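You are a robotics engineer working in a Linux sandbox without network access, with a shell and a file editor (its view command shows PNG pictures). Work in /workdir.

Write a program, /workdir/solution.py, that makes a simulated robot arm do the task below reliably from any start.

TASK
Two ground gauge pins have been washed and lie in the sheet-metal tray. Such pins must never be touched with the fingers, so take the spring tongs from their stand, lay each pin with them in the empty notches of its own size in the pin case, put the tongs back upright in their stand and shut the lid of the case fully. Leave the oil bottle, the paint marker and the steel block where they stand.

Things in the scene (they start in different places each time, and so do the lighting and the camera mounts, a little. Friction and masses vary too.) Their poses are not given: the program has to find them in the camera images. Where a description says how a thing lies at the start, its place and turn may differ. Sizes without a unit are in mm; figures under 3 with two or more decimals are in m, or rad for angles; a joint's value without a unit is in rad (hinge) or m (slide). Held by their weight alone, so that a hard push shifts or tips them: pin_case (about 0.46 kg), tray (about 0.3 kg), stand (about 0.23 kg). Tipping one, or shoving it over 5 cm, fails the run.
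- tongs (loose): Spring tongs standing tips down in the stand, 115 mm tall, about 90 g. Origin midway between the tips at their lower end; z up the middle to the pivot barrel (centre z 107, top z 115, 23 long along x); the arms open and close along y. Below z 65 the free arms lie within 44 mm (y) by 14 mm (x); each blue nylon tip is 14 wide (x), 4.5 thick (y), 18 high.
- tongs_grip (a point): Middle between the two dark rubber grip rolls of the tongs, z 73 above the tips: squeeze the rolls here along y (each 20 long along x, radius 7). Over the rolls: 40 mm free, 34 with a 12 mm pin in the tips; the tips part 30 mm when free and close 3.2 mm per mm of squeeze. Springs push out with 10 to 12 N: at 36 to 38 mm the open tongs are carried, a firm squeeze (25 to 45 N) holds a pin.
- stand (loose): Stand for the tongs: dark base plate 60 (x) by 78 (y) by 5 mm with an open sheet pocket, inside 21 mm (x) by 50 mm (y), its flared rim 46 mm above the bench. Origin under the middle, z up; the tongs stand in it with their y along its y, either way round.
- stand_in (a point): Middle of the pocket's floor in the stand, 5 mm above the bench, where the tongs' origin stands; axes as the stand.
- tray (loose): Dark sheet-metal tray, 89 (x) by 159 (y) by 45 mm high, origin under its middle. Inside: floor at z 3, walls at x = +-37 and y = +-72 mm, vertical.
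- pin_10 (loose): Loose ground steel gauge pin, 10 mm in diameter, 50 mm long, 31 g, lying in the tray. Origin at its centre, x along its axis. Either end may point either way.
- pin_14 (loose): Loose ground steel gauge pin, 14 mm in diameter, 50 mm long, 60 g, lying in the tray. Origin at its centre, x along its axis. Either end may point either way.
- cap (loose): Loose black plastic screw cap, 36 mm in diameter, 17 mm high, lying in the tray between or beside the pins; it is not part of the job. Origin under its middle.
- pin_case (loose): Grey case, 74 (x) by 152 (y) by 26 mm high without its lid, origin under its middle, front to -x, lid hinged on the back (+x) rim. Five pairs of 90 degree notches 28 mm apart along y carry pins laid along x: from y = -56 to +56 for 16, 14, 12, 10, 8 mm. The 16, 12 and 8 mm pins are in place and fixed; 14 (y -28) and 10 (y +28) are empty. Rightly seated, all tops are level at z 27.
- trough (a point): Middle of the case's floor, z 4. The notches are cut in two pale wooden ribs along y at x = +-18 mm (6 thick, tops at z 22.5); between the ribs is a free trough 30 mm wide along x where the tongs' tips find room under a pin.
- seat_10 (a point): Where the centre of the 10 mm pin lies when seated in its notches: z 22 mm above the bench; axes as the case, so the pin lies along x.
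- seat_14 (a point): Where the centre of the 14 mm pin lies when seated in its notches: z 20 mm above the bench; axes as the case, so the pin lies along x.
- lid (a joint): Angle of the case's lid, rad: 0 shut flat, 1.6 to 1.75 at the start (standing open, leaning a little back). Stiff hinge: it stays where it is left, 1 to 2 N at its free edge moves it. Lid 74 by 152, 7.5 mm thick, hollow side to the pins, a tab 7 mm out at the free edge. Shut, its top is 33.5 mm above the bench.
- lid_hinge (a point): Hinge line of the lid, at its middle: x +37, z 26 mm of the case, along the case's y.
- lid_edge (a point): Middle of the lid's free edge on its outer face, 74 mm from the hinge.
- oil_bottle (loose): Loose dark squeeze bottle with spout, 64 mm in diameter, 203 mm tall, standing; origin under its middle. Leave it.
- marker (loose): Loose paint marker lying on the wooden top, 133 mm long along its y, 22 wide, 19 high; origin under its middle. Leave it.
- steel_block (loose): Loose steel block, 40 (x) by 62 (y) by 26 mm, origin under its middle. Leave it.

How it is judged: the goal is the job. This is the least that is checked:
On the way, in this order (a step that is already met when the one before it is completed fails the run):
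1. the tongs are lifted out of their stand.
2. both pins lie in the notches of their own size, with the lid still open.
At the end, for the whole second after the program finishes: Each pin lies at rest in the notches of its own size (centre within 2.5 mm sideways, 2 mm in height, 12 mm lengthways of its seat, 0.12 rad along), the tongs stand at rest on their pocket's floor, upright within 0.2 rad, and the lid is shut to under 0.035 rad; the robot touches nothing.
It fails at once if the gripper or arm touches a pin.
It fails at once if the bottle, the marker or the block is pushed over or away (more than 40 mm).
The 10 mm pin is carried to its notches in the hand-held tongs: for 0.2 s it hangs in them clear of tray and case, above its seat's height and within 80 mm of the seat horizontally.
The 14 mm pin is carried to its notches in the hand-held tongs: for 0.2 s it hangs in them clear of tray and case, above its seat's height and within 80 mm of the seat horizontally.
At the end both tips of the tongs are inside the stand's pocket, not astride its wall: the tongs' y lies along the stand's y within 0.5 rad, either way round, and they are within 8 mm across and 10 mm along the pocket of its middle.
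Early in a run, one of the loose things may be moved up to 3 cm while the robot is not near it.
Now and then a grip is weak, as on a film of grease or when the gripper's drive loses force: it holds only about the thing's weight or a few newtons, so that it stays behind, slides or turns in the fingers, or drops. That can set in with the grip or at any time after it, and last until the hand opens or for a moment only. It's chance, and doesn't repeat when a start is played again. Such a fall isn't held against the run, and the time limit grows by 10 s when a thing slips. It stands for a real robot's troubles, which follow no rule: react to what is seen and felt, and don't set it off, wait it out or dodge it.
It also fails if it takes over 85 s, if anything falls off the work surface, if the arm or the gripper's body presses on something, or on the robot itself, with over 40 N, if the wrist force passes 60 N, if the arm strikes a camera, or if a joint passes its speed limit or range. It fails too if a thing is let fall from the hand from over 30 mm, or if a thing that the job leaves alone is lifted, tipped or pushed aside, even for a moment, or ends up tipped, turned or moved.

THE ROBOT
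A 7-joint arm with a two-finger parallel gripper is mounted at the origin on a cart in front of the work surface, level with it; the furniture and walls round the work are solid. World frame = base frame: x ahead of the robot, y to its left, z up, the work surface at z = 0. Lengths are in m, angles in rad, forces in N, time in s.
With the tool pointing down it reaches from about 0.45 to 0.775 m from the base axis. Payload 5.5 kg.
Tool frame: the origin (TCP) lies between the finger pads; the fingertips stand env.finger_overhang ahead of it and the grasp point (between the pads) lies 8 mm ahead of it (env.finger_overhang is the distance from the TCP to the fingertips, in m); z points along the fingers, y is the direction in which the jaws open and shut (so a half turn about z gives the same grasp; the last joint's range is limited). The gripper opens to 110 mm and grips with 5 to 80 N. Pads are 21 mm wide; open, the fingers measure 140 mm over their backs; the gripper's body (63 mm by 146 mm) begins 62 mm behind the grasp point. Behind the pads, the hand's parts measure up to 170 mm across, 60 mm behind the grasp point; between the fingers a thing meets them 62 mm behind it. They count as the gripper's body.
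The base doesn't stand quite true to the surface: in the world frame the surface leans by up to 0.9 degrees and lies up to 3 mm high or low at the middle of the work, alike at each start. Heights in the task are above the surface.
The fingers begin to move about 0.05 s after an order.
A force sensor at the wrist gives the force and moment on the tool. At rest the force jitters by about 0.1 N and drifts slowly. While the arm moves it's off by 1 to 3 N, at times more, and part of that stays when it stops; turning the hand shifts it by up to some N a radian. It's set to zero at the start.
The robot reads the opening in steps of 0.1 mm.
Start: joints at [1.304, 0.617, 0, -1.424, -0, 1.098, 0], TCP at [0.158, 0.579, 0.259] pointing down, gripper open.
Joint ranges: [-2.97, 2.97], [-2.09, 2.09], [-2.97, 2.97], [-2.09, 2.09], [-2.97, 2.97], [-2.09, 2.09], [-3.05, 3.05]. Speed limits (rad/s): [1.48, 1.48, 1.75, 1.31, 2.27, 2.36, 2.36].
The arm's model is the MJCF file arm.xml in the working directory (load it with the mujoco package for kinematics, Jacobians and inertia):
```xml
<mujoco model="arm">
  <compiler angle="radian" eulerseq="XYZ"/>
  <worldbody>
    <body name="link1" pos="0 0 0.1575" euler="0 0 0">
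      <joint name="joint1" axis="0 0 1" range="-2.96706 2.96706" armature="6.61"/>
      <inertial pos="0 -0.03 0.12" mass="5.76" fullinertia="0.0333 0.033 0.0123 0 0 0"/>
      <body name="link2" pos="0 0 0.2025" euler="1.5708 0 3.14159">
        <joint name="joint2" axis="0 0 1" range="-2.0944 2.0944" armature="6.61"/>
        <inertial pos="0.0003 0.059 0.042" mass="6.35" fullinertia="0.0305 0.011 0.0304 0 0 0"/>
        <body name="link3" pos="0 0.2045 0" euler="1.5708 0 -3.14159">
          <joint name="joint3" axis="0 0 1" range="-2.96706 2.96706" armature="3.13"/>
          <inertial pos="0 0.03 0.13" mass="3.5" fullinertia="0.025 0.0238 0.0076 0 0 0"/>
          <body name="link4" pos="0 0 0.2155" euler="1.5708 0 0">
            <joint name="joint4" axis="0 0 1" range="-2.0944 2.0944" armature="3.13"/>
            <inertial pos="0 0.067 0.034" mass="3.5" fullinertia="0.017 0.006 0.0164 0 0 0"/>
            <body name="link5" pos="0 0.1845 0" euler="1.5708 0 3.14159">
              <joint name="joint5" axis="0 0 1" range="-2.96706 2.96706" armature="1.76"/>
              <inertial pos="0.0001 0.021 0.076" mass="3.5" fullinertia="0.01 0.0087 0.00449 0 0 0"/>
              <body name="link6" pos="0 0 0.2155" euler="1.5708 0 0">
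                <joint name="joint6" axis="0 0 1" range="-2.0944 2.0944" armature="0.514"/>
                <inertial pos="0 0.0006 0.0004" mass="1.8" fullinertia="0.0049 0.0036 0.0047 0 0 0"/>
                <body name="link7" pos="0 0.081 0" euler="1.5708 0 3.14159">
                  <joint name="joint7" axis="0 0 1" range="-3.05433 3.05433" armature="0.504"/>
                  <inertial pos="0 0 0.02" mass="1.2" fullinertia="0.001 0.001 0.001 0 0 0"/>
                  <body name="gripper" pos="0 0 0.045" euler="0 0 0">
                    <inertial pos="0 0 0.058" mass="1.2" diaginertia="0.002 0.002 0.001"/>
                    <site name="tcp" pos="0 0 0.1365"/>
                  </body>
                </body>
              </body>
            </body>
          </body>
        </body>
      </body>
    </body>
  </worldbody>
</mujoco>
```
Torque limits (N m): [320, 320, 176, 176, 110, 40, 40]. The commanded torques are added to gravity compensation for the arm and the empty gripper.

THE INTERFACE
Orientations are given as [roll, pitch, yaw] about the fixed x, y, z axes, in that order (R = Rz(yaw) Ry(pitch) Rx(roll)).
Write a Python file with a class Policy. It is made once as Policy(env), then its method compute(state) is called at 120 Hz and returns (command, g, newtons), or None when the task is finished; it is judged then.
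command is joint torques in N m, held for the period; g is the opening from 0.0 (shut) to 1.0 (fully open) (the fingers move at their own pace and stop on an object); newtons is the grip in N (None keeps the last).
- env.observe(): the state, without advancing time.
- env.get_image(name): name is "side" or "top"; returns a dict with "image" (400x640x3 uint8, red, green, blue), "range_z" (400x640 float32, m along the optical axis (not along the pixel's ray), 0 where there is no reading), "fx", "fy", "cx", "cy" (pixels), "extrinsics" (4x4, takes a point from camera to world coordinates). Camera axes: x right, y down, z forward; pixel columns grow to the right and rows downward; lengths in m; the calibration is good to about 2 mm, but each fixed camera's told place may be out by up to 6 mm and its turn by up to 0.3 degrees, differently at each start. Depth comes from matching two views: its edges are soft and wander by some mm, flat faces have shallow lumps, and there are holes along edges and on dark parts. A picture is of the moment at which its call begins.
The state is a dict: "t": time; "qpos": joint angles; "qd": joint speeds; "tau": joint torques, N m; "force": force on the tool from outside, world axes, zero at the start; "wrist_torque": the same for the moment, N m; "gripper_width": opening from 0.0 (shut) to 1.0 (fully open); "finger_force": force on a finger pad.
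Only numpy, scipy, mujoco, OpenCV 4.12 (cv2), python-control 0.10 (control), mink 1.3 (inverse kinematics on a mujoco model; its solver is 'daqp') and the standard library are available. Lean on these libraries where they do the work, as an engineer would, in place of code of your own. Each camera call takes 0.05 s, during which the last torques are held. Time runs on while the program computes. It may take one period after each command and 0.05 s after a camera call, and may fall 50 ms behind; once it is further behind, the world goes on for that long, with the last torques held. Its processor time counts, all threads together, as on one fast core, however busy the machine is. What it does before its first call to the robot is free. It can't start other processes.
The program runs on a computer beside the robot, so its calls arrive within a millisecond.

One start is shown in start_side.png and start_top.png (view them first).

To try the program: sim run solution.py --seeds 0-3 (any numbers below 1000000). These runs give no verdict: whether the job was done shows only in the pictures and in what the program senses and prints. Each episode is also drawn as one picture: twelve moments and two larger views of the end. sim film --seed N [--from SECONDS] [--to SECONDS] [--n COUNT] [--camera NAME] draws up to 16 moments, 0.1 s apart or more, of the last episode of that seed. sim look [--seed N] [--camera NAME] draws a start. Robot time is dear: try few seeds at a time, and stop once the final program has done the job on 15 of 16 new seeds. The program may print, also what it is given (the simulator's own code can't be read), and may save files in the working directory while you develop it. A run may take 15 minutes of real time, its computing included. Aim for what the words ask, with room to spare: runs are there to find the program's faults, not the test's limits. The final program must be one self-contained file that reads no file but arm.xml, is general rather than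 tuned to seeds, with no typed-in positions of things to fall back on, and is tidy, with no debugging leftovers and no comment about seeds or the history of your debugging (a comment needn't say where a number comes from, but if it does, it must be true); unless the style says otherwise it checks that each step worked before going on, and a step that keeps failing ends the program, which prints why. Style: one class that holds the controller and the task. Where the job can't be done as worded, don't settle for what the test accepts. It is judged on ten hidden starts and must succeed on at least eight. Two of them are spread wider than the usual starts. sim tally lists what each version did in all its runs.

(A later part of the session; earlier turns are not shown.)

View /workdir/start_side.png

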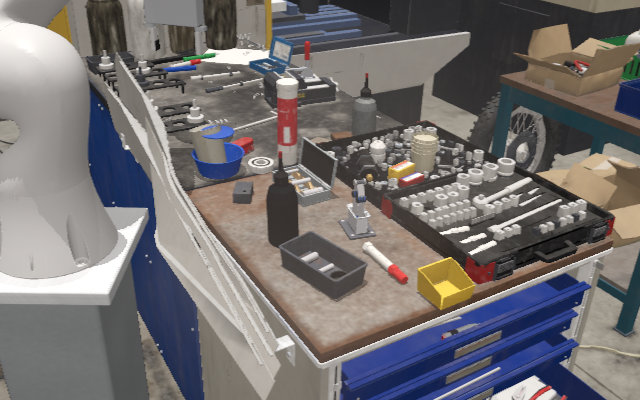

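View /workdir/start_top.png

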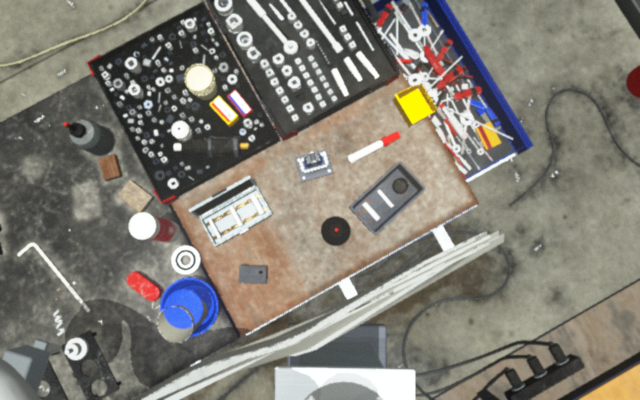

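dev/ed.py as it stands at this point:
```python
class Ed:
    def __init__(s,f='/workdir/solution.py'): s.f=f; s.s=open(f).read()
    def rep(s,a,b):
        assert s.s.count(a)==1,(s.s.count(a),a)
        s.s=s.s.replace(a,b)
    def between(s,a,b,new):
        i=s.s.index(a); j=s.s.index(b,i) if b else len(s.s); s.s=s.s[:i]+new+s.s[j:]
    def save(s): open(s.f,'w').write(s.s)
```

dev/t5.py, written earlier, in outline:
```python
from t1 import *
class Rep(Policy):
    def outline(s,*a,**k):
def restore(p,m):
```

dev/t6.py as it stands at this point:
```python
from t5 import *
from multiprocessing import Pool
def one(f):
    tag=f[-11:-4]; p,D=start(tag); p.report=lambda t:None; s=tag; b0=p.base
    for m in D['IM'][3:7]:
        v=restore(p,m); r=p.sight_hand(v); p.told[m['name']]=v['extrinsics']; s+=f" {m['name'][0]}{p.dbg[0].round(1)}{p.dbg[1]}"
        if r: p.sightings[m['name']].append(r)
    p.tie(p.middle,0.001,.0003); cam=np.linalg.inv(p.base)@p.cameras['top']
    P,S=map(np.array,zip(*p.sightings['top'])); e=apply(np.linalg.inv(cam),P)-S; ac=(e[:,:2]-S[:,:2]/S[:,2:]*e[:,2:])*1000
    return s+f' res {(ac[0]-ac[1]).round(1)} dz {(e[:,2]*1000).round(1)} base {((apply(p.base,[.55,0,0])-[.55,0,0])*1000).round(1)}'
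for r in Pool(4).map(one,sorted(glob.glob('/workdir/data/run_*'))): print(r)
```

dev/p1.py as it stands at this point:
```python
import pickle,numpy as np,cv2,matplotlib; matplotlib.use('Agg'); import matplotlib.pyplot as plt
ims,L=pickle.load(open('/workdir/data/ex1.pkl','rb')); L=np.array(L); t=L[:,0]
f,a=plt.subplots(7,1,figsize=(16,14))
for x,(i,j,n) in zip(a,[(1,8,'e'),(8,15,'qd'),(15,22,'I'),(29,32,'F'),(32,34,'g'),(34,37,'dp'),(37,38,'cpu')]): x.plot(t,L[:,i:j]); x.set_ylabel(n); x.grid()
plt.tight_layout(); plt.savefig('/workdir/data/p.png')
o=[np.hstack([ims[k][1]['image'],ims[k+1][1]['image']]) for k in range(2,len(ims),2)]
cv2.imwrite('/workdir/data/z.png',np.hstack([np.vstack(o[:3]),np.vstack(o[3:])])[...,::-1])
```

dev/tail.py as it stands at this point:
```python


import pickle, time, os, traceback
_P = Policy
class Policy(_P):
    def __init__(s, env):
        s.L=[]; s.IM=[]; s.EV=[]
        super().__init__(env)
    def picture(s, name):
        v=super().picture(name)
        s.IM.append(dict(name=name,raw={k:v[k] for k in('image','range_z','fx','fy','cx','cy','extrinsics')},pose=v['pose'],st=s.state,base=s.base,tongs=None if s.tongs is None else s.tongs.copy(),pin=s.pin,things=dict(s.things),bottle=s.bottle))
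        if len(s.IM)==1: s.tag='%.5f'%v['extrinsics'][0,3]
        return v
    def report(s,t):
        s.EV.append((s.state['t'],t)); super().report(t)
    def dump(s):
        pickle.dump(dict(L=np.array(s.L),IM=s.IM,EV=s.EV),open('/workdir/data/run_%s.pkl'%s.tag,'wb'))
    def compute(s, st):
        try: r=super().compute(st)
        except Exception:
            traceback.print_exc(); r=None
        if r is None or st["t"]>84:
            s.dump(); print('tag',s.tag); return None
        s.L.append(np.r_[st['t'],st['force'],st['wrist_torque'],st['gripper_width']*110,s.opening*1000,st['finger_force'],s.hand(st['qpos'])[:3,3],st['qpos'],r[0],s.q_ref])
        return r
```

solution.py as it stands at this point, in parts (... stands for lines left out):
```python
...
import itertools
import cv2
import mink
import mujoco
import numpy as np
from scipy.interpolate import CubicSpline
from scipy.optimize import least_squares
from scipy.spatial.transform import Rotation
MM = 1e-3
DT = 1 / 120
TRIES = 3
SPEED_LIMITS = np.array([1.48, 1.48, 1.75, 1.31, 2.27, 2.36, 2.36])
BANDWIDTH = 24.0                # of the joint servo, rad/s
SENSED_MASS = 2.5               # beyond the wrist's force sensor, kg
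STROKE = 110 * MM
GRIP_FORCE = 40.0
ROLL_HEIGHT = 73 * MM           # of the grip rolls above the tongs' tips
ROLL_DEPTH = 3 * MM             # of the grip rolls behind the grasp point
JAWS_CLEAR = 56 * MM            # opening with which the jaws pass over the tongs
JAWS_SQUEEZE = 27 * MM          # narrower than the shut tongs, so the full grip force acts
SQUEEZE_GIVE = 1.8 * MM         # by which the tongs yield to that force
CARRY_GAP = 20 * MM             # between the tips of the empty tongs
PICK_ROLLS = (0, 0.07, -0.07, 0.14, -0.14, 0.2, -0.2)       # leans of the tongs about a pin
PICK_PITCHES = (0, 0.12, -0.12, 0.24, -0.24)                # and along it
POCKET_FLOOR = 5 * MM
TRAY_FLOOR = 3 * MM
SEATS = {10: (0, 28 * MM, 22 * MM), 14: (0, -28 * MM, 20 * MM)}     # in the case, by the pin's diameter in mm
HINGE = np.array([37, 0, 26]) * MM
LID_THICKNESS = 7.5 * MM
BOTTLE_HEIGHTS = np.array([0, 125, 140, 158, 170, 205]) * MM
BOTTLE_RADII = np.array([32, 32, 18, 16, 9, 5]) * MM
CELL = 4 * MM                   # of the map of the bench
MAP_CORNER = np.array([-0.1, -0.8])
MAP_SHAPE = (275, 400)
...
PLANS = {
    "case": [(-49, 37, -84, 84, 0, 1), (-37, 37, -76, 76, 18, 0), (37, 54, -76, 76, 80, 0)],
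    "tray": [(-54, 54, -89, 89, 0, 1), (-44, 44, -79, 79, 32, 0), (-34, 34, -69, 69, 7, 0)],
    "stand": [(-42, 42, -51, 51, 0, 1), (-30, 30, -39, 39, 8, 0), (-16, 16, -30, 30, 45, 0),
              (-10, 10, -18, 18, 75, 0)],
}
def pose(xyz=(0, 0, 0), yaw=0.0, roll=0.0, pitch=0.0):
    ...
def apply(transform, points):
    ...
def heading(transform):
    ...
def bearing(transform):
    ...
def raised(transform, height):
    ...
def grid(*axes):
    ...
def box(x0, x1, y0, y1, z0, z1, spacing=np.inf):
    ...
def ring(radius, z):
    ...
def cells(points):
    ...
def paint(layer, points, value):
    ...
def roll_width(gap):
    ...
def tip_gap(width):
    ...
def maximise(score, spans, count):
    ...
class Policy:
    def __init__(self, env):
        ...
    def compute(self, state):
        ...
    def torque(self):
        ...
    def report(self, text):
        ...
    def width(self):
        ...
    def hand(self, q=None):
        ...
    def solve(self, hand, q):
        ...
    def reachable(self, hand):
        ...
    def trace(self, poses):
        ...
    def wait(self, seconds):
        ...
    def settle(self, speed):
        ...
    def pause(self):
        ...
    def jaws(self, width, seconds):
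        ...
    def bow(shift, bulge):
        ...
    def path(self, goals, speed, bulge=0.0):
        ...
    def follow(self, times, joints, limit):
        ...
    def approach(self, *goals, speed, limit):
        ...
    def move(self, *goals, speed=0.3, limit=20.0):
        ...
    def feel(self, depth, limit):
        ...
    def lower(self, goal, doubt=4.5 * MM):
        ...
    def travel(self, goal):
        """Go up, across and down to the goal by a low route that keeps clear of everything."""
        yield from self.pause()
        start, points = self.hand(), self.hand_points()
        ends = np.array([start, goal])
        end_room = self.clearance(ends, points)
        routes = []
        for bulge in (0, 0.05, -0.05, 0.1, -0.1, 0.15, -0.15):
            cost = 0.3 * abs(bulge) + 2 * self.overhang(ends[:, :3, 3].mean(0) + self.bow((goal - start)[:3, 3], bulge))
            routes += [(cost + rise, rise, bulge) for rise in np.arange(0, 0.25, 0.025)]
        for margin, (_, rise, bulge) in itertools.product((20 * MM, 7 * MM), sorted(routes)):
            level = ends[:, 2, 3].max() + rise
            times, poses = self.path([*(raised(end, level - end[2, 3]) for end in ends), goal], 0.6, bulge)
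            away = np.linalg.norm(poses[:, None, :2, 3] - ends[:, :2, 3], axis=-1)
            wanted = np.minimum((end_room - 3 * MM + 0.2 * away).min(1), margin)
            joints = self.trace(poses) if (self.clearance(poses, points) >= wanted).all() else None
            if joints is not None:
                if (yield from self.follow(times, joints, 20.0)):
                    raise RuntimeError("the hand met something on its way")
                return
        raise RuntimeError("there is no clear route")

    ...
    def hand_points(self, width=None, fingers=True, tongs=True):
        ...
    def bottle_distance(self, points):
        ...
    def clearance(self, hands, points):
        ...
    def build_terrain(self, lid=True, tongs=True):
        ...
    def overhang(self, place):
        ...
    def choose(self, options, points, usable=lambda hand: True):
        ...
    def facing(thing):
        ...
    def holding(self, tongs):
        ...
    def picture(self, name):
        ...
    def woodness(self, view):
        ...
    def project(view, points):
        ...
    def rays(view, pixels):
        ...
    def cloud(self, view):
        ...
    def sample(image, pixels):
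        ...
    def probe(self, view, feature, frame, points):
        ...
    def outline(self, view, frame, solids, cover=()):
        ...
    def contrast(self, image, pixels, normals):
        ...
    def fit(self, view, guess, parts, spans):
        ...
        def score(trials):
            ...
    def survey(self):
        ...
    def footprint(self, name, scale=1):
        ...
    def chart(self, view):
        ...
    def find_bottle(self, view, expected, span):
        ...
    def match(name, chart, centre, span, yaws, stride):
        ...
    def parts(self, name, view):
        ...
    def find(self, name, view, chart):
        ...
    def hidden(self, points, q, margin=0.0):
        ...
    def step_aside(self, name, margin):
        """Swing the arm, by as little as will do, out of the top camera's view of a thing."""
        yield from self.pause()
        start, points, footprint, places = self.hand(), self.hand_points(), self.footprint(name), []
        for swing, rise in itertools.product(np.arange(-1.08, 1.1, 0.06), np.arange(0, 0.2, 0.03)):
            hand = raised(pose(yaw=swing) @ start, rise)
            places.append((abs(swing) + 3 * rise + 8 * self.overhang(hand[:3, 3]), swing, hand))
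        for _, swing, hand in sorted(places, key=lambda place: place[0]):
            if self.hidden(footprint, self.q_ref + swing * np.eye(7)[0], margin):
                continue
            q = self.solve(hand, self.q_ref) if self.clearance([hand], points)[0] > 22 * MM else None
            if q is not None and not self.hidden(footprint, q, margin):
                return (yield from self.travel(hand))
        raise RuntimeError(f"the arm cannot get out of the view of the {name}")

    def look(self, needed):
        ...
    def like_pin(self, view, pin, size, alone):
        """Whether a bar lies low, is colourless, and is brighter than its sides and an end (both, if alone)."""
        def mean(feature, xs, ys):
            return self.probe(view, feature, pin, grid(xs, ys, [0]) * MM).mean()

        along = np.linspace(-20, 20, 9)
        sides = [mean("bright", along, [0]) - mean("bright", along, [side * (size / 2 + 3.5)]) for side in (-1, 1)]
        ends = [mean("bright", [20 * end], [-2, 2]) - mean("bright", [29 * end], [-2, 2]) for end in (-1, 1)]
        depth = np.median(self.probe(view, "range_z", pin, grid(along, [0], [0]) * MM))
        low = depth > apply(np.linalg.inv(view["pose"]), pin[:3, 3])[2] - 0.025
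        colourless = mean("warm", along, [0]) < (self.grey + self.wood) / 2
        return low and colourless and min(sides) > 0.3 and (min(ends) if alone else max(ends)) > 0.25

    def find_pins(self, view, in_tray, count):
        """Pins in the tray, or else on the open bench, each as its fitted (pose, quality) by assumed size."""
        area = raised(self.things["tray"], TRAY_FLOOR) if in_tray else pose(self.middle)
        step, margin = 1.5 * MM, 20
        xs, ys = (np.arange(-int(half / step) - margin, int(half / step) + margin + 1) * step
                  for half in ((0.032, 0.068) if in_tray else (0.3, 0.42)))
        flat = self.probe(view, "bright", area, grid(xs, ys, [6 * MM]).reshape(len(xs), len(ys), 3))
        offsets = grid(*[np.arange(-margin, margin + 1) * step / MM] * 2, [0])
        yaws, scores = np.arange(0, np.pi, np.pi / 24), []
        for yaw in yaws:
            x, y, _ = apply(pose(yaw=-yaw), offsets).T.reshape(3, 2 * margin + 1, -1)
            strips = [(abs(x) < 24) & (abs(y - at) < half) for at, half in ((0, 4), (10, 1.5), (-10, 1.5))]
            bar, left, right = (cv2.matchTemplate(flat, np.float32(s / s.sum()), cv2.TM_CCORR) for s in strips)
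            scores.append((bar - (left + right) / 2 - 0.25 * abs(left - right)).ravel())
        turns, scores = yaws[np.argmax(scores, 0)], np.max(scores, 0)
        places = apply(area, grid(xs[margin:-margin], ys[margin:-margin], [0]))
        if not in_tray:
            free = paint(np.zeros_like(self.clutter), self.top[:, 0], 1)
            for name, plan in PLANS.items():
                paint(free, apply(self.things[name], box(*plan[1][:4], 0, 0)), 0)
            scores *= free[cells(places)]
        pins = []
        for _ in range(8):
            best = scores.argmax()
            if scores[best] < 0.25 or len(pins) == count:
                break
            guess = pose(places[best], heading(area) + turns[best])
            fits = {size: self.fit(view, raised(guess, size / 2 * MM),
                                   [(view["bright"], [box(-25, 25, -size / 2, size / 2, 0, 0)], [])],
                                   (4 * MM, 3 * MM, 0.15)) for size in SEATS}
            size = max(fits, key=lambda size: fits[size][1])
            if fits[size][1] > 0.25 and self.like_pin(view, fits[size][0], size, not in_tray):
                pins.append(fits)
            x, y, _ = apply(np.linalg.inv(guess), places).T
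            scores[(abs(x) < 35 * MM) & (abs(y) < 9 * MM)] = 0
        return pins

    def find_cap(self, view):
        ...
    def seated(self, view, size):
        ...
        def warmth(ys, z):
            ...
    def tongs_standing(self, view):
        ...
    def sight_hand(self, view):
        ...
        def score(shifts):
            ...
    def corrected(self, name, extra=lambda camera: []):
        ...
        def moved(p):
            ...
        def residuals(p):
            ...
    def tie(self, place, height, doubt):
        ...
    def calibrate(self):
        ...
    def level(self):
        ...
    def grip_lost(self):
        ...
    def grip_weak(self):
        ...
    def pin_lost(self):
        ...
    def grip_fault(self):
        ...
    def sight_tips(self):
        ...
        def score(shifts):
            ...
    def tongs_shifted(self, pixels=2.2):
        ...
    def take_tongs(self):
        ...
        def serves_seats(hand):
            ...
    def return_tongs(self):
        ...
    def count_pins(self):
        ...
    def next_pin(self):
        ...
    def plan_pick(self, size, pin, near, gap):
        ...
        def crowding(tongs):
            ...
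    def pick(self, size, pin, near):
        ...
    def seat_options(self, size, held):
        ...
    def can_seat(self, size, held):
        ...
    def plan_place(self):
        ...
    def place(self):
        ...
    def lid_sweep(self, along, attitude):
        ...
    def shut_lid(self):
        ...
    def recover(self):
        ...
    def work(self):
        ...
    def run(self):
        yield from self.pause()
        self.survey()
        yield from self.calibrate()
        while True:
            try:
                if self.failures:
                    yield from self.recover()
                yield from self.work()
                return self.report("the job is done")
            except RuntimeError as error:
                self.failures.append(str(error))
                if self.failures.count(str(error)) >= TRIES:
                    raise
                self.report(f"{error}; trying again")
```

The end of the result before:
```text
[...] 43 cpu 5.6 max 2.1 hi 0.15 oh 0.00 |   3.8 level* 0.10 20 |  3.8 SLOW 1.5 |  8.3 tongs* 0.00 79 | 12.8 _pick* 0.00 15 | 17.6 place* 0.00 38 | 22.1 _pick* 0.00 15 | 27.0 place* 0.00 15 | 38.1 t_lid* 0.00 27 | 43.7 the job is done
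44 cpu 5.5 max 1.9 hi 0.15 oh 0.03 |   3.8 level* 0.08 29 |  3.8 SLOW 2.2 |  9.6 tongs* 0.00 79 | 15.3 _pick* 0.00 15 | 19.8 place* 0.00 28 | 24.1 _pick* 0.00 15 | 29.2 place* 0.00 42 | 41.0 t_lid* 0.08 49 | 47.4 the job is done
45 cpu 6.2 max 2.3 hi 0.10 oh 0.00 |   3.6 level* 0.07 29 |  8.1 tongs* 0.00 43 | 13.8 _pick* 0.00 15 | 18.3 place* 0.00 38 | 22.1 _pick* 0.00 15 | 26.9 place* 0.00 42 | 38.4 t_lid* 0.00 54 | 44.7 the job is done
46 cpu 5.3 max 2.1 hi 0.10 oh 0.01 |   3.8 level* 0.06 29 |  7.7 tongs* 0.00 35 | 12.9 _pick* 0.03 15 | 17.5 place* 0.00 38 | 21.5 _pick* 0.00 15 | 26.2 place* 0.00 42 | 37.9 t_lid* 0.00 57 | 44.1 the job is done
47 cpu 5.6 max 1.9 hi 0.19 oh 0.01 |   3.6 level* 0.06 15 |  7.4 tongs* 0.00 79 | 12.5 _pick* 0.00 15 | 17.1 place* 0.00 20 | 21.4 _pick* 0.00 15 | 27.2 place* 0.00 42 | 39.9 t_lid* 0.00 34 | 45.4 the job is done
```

```bash
cd /workdir; python - <<'E'
import sys; sys.path.insert(0,'dev')
from ed import *
e=Ed(); e.rep('''        yield from self.pause()
        self.survey()''','''        self.survey()'''); e.save()
E
cat > dev/t10.py <<'E'
from t5 import *
from multiprocessing import Pool
def one(f):
    tag=f[-11:-4]; p,D=start(tag); s=tag; I=D['IM']; top=p.cameras['top']
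    for m,nx in zip(I[7:],I[8:]+I[-1:]):
        if m['name']!='top': continue
        M=top@np.linalg.inv(m['pose']); m=dict(m,pose=top,base=M@m['base'],things={k:M@v for k,v in m['things'].items()})
        v=restore(p,m); ch=p.chart(v); s+=f" |{m['st']['t']:.0f}"
        if not p.hidden(ring(10,200)+[*p.bottle,0],p.q_ref):
            b=p.bottle; p.find_bottle(v,b,.045); d=np.linalg.norm(b-p.bottle)*1000
            if d>1.5 or p.bottle is b: s+=f' BOT{d:.0f}'
        for n in PLANS:
            if p.hidden(p.footprint(n),p.q_ref): continue
            if not p.find(n,v,ch): s+=f' NO{n}'; continue
            d=np.linalg.norm(p.things[n][:2,3]-(M@nx['things'][n])[:2,3])*1000
            if d>.6: s+=f' {n}{d:.1f}'
            if n=='case': s+=' c'+''.join(str(int(p.seated(v,z))) for z in (14,10))
            if n=='tray': s+=f' p{len(p.find_pins(v,True,2))}'
            if n=='stand': s+=f' s{int(p.tongs_standing(v))}'
        if m['st']['t']>20 and p.find_pins(v,False,1): s+=' BENCH'
    return s
for r in Pool(4).map(one,sorted(glob.glob('/workdir/data/run_*'))): print(r)
E
OMP_NUM_THREADS=1 python dev/t10.py
```

```text
0.38754 |5 c00 p2 s1 |9 c00 p2 s1 |15 c00 p2 |20 c00 |25 p1 s0 |31 c10 |37 c11 |38 p0 s0 |44 c11 p0 s1
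0.38881 |5 c00 s1 |10 c00 s1 |16 p2 |21 c00 s0 |26 p1 |32 c10 s0 |38 c11 p0 s0 |38 c11 p0 s0 |39 c11 p0 s0 |40 c11 p0 s0 |47 p0
0.38968 |5 c00 s1 |10 case0.6 c00 s1 |15 p2 |20 c00 s0 |24 p2 |29 c10 s0 |35 case0.6 c11 |36 c11 s0 |42 p0 stand0.6 s1
0.38993 |5 c00 s1 |12 p2 s0 |18 c00 |22 p1 |28 c10 s0 |34 c11 |35 c11 s0 |41 c11 s1
0.39085 |6 c00 s1 |10 p2 s1 |16 p2 |21 c00 s0 |26 p1 s0 |32 c10 s0 |38 c11 |39 c11 s0 |45 p0 s1
0.39344 |6 c00 s1 |10 p2 s1 |15 p2 |20 c00 |24 p1 |29 c10 s0 |34 c11 p0 s0 |35 c11 p0 s0 |41 c11 s1
0.39452 |5 c00 s1 |9 c00 s1 |16 p2 s0 |21 c00 s0 |25 p2 s0 |31 c10 BENCH |37 c11 |39 p1 s0 |44 c11 s1 BENCH
0.39771 |4 c00 s1 |10 p2 |15 BOT3 c00 |19 p1 |24 c10 s0 |29 c11 |30 c11 s0 |36 p0 s1
0.39960 |5 c00 s1 |12 p2 |17 c00 s0 |21 p2 |27 c10 s0 |32 c11 p1 s0 |32 c11 p0 s0 |38 p0 s1
0.40255 |5 c00 s1 |9 p2 s1 |14 p2 |19 c00 s0 |23 p1 s0 |29 c10 s0 BENCH |34 c11 p0 s0 |35 c11 p0 s0 |42 p0 s1
0.41332 |5 c00 s1 |10 p2 |14 c00 s0 |18 p1 |22 BOT2 c10 s0 |27 c11 p0 s0 |28 c11 p0 s0 |33 c11 |39 BOT3 NOcase p0 s1 |40 NOcase p0 s1 |40 NOcase p0 s1
0.41369 |5 c00 s1 |10 c00 s1 |16 p2 |21 c00 |25 BOT21 p1 |30 c10 |36 c11 |38 c11 p0 s0 |44 p0 s1
0.41464 |5 c00 s1 |13 p2 |18 c00 |22 p2 s0 |27 c10 s0 |32 c11 |34 p1 s0 |40 c11 s1
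0.41551 |4 c00 s1 |12 p2 s0 |19 c00 s0 |24 p1 s0 |30 p1 s1 |36 p1 s0 |43 c10 s0 |48 c11 p0 s0 |49 c11 p0 s0 |55 p0 s1
```

```bash
cd /workdir; cat > dev/t11.py <<'E'
from t5 import *
f,A=plt.subplots(2,4,figsize=(20,10)); A=A.ravel(); k=0
for tag,t,tr in (('0.38968',24,1),('0.39452',25,1),('0.39452',39,1),('0.39960',21,1),('0.41464',34,1),('0.39452',31,0),('0.39452',44,0),('0.40255',29,0)):
    p,D=start(tag); m=min((m for m in D['IM'] if m['name']=='top'),key=lambda m:abs(m['st']['t']-t)); v=restore(p,m)
    pins=p.find_pins(v,tr,2 if tr else 1); a=A[k]; k+=1; a.imshow(v['image'],interpolation='bicubic')
    for ft in pins:
        z=max(ft,key=lambda z:ft[z][1]); P=ft[z][0]; U=p.project(v,apply(P,box(-25,25,-z/2,z/2,0,0))); a.plot(*U.T,'r+'); u=U.mean(0); a.set_xlim(u[0]-50,u[0]+50); a.set_ylim(u[1]+50,u[1]-50)
        al=np.linspace(-20,20,9); mean=lambda f,xs,ys:p.probe(v,f,P,grid(xs,ys,[0])*MM).mean()
        print(tag,z,round(ft[z][1],2),'blue',np.exp(mean('bright',al,[0])).round()-20,[round(mean("bright", al, [0]) - mean("bright", al, [s * (z / 2 + 3.5)]),2) for s in (-1, 1)],'ends',[round(mean("bright", [20 * e], [-2, 2]) - mean("bright", [29 * e], [-2, 2]),2) for e in (-1, 1)],round(mean('warm',al,[0])-p.grey,3))
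plt.tight_layout(pad=.2); plt.savefig('/workdir/data/p.png',dpi=80)
E
python dev/t11.py | sed 's/np.float32//g'
```

View /workdir/data/p.png

```text
0.38968 10 0.46 blue 230.0 [(0.68), (0.69)] ends [(0.62), (0.64)] -0.023
0.38968 10 0.26 blue 131.0 [(0.33), (0.57)] ends [(0.27), (0.2)] -0.026
0.39452 10 0.45 blue 247.0 [(0.64), (0.67)] ends [(0.57), (0.64)] -0.007
0.39452 10 0.33 blue 96.0 [(0.71), (0.37)] ends [(-0.0), (0.29)] -0.024
0.39452 10 0.34 blue 95.0 [(0.72), (0.38)] ends [(0.01), (0.31)] -0.023
0.39960 10 0.47 blue 224.0 [(0.62), (0.79)] ends [(0.48), (0.71)] -0.011
0.39960 10 0.28 blue 100.0 [(0.45), (0.54)] ends [(0.17), (0.25)] -0.025
0.41464 10 0.28 blue 84.0 [(0.31), (0.62)] ends [(0.36), (0.02)] -0.015
0.39452 14 0.64 blue 213.0 [(0.68), (0.98)] ends [(2.3), (1.35)] -0.005
0.39452 14 0.41 blue 151.0 [(0.56), (0.8)] ends [(2.1), (0.5)] 0.031
0.40255 14 0.59 blue 222.0 [(0.75), (0.95)] ends [(2.31), (0.29)] -0.011
```

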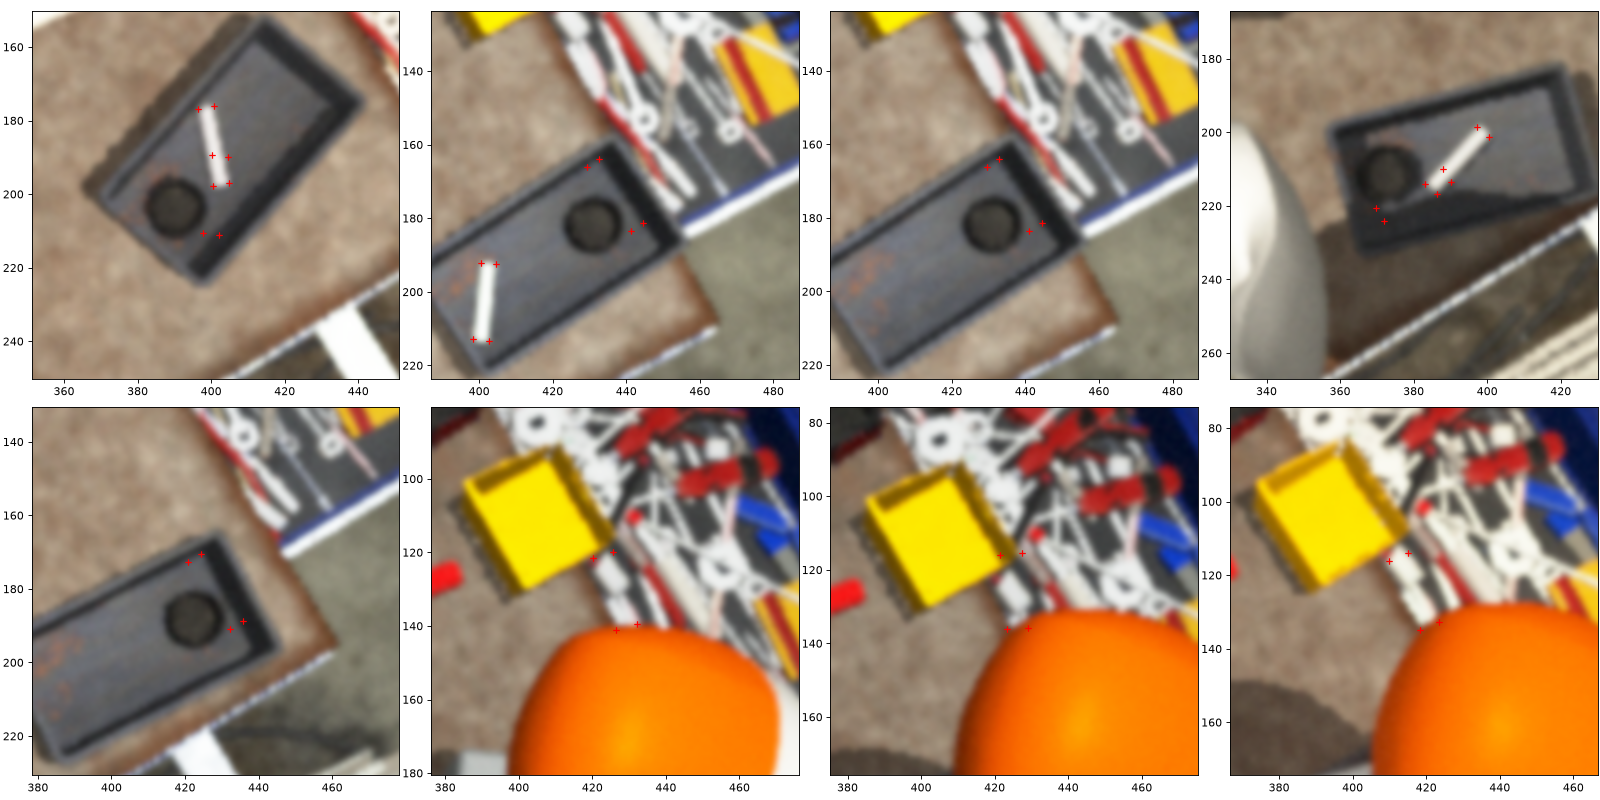

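```bash
cd /workdir; python - <<'E'
import sys; sys.path.insert(0,'dev')
from ed import *
e=Ed()
e.rep('''"""Whether a bar lies low, is colourless, and is brighter than its sides and an end (both, if alone)."""''','''"""Whether a bar lies at a pin's height, is colourless, and is brighter than what is round it."""''')
e.rep('''        low = depth > apply(np.linalg.inv(view["pose"]), pin[:3, 3])[2] - 0.025
''','''        level = abs(depth - apply(np.linalg.inv(view["pose"]), pin[:3, 3])[2]) < 15 * MM
''')
e.rep('return low and colourless and min(sides) > 0.3 and (min(ends) if alone else max(ends)) > 0.25','return level and colourless and min(sides) > 0.3 and (min(ends) if alone else np.mean(ends)) > 0.3')
e.rep('(abs(x) < 35 * MM) & (abs(y) < 9 * MM)','(abs(x) < 45 * MM) & (abs(y) < 9 * MM)')
e.save()
E
OMP_NUM_THREADS=1 python dev/t10.py | grep -o "^[0-9.]*\| p[0-9]\|BENCH" | tr '\n' ' '
cat > dev/tail.py <<'E'


import pickle, time, os, traceback, json
_P = Policy
class Policy(_P):
    def __init__(s, env):
        s.L=[]; s.IM=[]; s.EV=[]; s.fault=None; s.active=None; s.tp=None; s.tt=None
        super().__init__(env)
    def picture(s, name):
        v=super().picture(name)
        s.IM.append(dict(name=name,raw={k:v[k] for k in('image','range_z','fx','fy','cx','cy','extrinsics')},pose=v['pose'],st=s.state,base=s.base,tongs=None if s.tongs is None else s.tongs.copy(),pin=s.pin,things=dict(s.things),bottle=s.bottle))
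        if len(s.IM)==1:
            s.tag='%.5f'%v['extrinsics'][0,3]; s.fault=FAULTS.get(s.tag)
        return v
    def report(s,t):
        s.EV.append((s.state['t'],t)); super().report(t)
    def lower(s,*a):
        h=yield from super().lower(*a); s.report('z %s'%(None if h is None else round(h*1000,1))); return h
    def sight_tips(s):
        r=yield from super().sight_tips(); s.report('tips %s'%(None if r is None else r[1].round(1))); return r
    def dump(s):
        pickle.dump(dict(L=np.array(s.L),IM=s.IM,EV=s.EV),open('/workdir/data/run_%s.pkl'%s.tag,'wb'))
    def compute(s, st):
        try: r=super().compute(st)
        except Exception:
            traceback.print_exc(); r=None
        if r is None or st['t']>84.5:
            s.dump(); print('tag',s.tag); return None
        t=st['t']; h=s.hand(st['qpos'])[:3,3]
        if s.pin and s.tp is None: s.tp=t
        if s.tongs is not None and s.tt is None: s.tt=t
        if s.fault and s.active is None and eval(s.fault[0]): s.active=t; s.report('INJECT '+s.fault[1])
        if s.active is not None and s.fault:
            if s.opening>.045 or t>s.active+s.fault[2]: s.fault=None
            elif s.fault[1]=='weak': r=(r[0],r[1],5.)
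            else: r=(r[0],.046/.11,r[2])
        s.L.append(np.r_[st['t'],st['force'],st['wrist_torque'],st['gripper_width']*110,s.opening*1000,st['finger_force'],h,st['qpos'],r[0],s.q_ref])
        return r
E
cat > dev/run.sh <<'E'
cd /workdir; (cat solution.py dev/tail.py; echo "FAULTS=${2:-dict()}") > dev/logged.py; sim run dev/logged.py --seeds $1 2>&1 | sed 's/np.float64//g; s/array//; s/(forces smoothed.*limit)//' | tee -a dev/all.log | awk '/^seed|peaks/{printf "\n%s ",$0;next}{gsub(/ +/," ");printf "%s |",$0}'
E
sh dev/run.sh 9,11,14,15 "{'0.38754':('s.tt and t>s.tt+2.2','weak',99),'0.39085':('s.tp and t>s.tp+.35','weak',.4),'0.38968':('s.tp and np.linalg.norm(h[:2]-s.things[\"tray\"][:2,3])>.12','weak',99),'0.39344':('s.tt and t>s.tt+.4','open',99)}"
```

```text
0.38754  p2  p2  p2  p1  p0  p0 0.38881  p2  p1  p0  p0  p0  p0  p0 0.38968  p2  p1  p0 0.38993  p2  p1 0.39085  p2  p2  p1  p0 0.39344  p2  p2  p1  p0  p0 0.39452  p2  p1  p0 0.39771  p2  p1  p0 0.39960  p2  p1  p0  p0  p0 0.40255  p2  p2  p1  p0  p0  p0 0.41332  p2  p1  p0  p0  p0  p0  p0 0.41369  p2  p1  p0  p0 0.41464  p2  p1  p0 0.41551  p2  p1  p1  p1  p0  p0  p0 
seed 9: ran (67.73 s, 3.66 s of it while the program computed) 
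  peaks : {'wrist_N': 7.42, 'joint_speed': 0.75}  printed: | 9.5 s z 0.2 | 15.6 s tips [ 0.1 -0.6] | 15.6 s the tongs are in hand | 16.7 s INJECT weak | 17.1 s the grip has gone weak; trying again | 17.5 s tips [0.4 0.8] | 19.1 s tips [0.2 0.3] | 20.5 s z 2.1 | 22.0 s the tongs are back in their stand | 27.9 s tips [ 0.1 -0.6] | 27.9 s the tongs are in hand | 30.9 s tips [ 0. -0.4] | 32.6 s z 0.1 | 36.8 s tips [ 0.1 -1.1] | 38.1 s z 0.2 | 39.2 s the 14 mm pin is laid | 41.6 s tips [ 0.2 -0.3] | 43.4 s z -0.2 | 47.3 s tips [ 0. -1.1] | 48.6 s z -0.1 | 49.8 s the 10 mm pin is laid | 54.1 s tips [ 0.1 -0.6] | 55.7 s z -0.3 | 57.2 s the tongs are back in their stand | 66.2 s the lid is shut, its top felt at 33.3 mm | 66.2 s the job is done | tag 0.38754 |
seed 11: ran (72.13 s, 3.13 s of it while the program computed) 
  peaks : {'wrist_N': 7.57, 'joint_speed': 0.75}  printed: | 8.3 s z -0.9 | 14.6 s tips [ 0. -0.1] | 14.6 s the tongs are in hand | 17.6 s tips [0.2 0. ] | 19.4 s z -0.4 | 20.8 s INJECT weak | 21.0 s the tongs have lost their hold on the pin; trying again | 21.5 s tips [0.1 0.8] | 23.2 s tips [0.1 0.7] | 24.6 s z 2.0 | 26.1 s the tongs are back in their stand | 32.6 s tips [ 0.1 -0.2] | 32.6 s the tongs are in hand | 35.8 s tips [ 0.4 -0.1] | 37.5 s z -0.4 | 41.2 s tips None | 42.5 s z 0.2 | 43.6 s the 14 mm pin is laid | 46.1 s tips [0.7 0.2] | 47.9 s z -0.6 | 51.9 s tips None | 53.2 s z 0.2 | 54.3 s the 10 mm pin is laid | 59.0 s tips [ 0.1 -0.2] | 60.6 s z -0.3 | 62.1 s the tongs are back in their stand | 70.8 s the lid is shut, its top felt at 33.5 mm | 70.8 s the job is done | tag 0.39085 |
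seed 14: ran (38.13 s, 2.12 s of it while the program computed) 
  peaks : {'wrist_N': 15.37, 'joint_speed': 0.7}  printed: | 8.4 s z -0.7 | 14.6 s tips [-0.2 -0.3] | 14.6 s the tongs are in hand | 16.9 s tips [0.1 0.1] | 18.8 s z -1.3 | 21.4 s INJECT weak | 21.9 s the tongs have lost their hold on the pin; trying again | 22.3 s tips [-0.4 1. ] | 25.1 s tips [-0.1 1.2] | 26.4 s z 28.4 | 26.4 s the tongs did not go into their pocket; trying again | 27.6 s tips [-0.1 1.1] | 30.1 s tips [-0.1 1.1] | 31.4 s z 24.6 | 31.4 s the tongs did not go into their pocket; trying again | 32.7 s tips [-0.2 1. ] | 35.3 s tips [-0.1 0.9] | 36.7 s z 20.7 | 36.7 s giving up: the tongs did not go into their pocket | tag 0.38968 |
seed 15: stopped at 10.39 s: the force at the wrist passed 60 N (10.39 s, 1.76 s of it while the program computed) 
  peaks : {'wrist_N': 61.85, 'joint_speed': 0.75}  printed: | 9.0 s z 0.9 |
seed 9 drawn, picture: /workdir/pics/film_79_9.png 
seed 11 drawn, picture: /workdir/pics/film_79_11.png 
seed 14 drawn, picture: /workdir/pics/film_79_14.png 
seed 15 drawn, picture: /workdir/pics/film_79_15.png 4 run |
```

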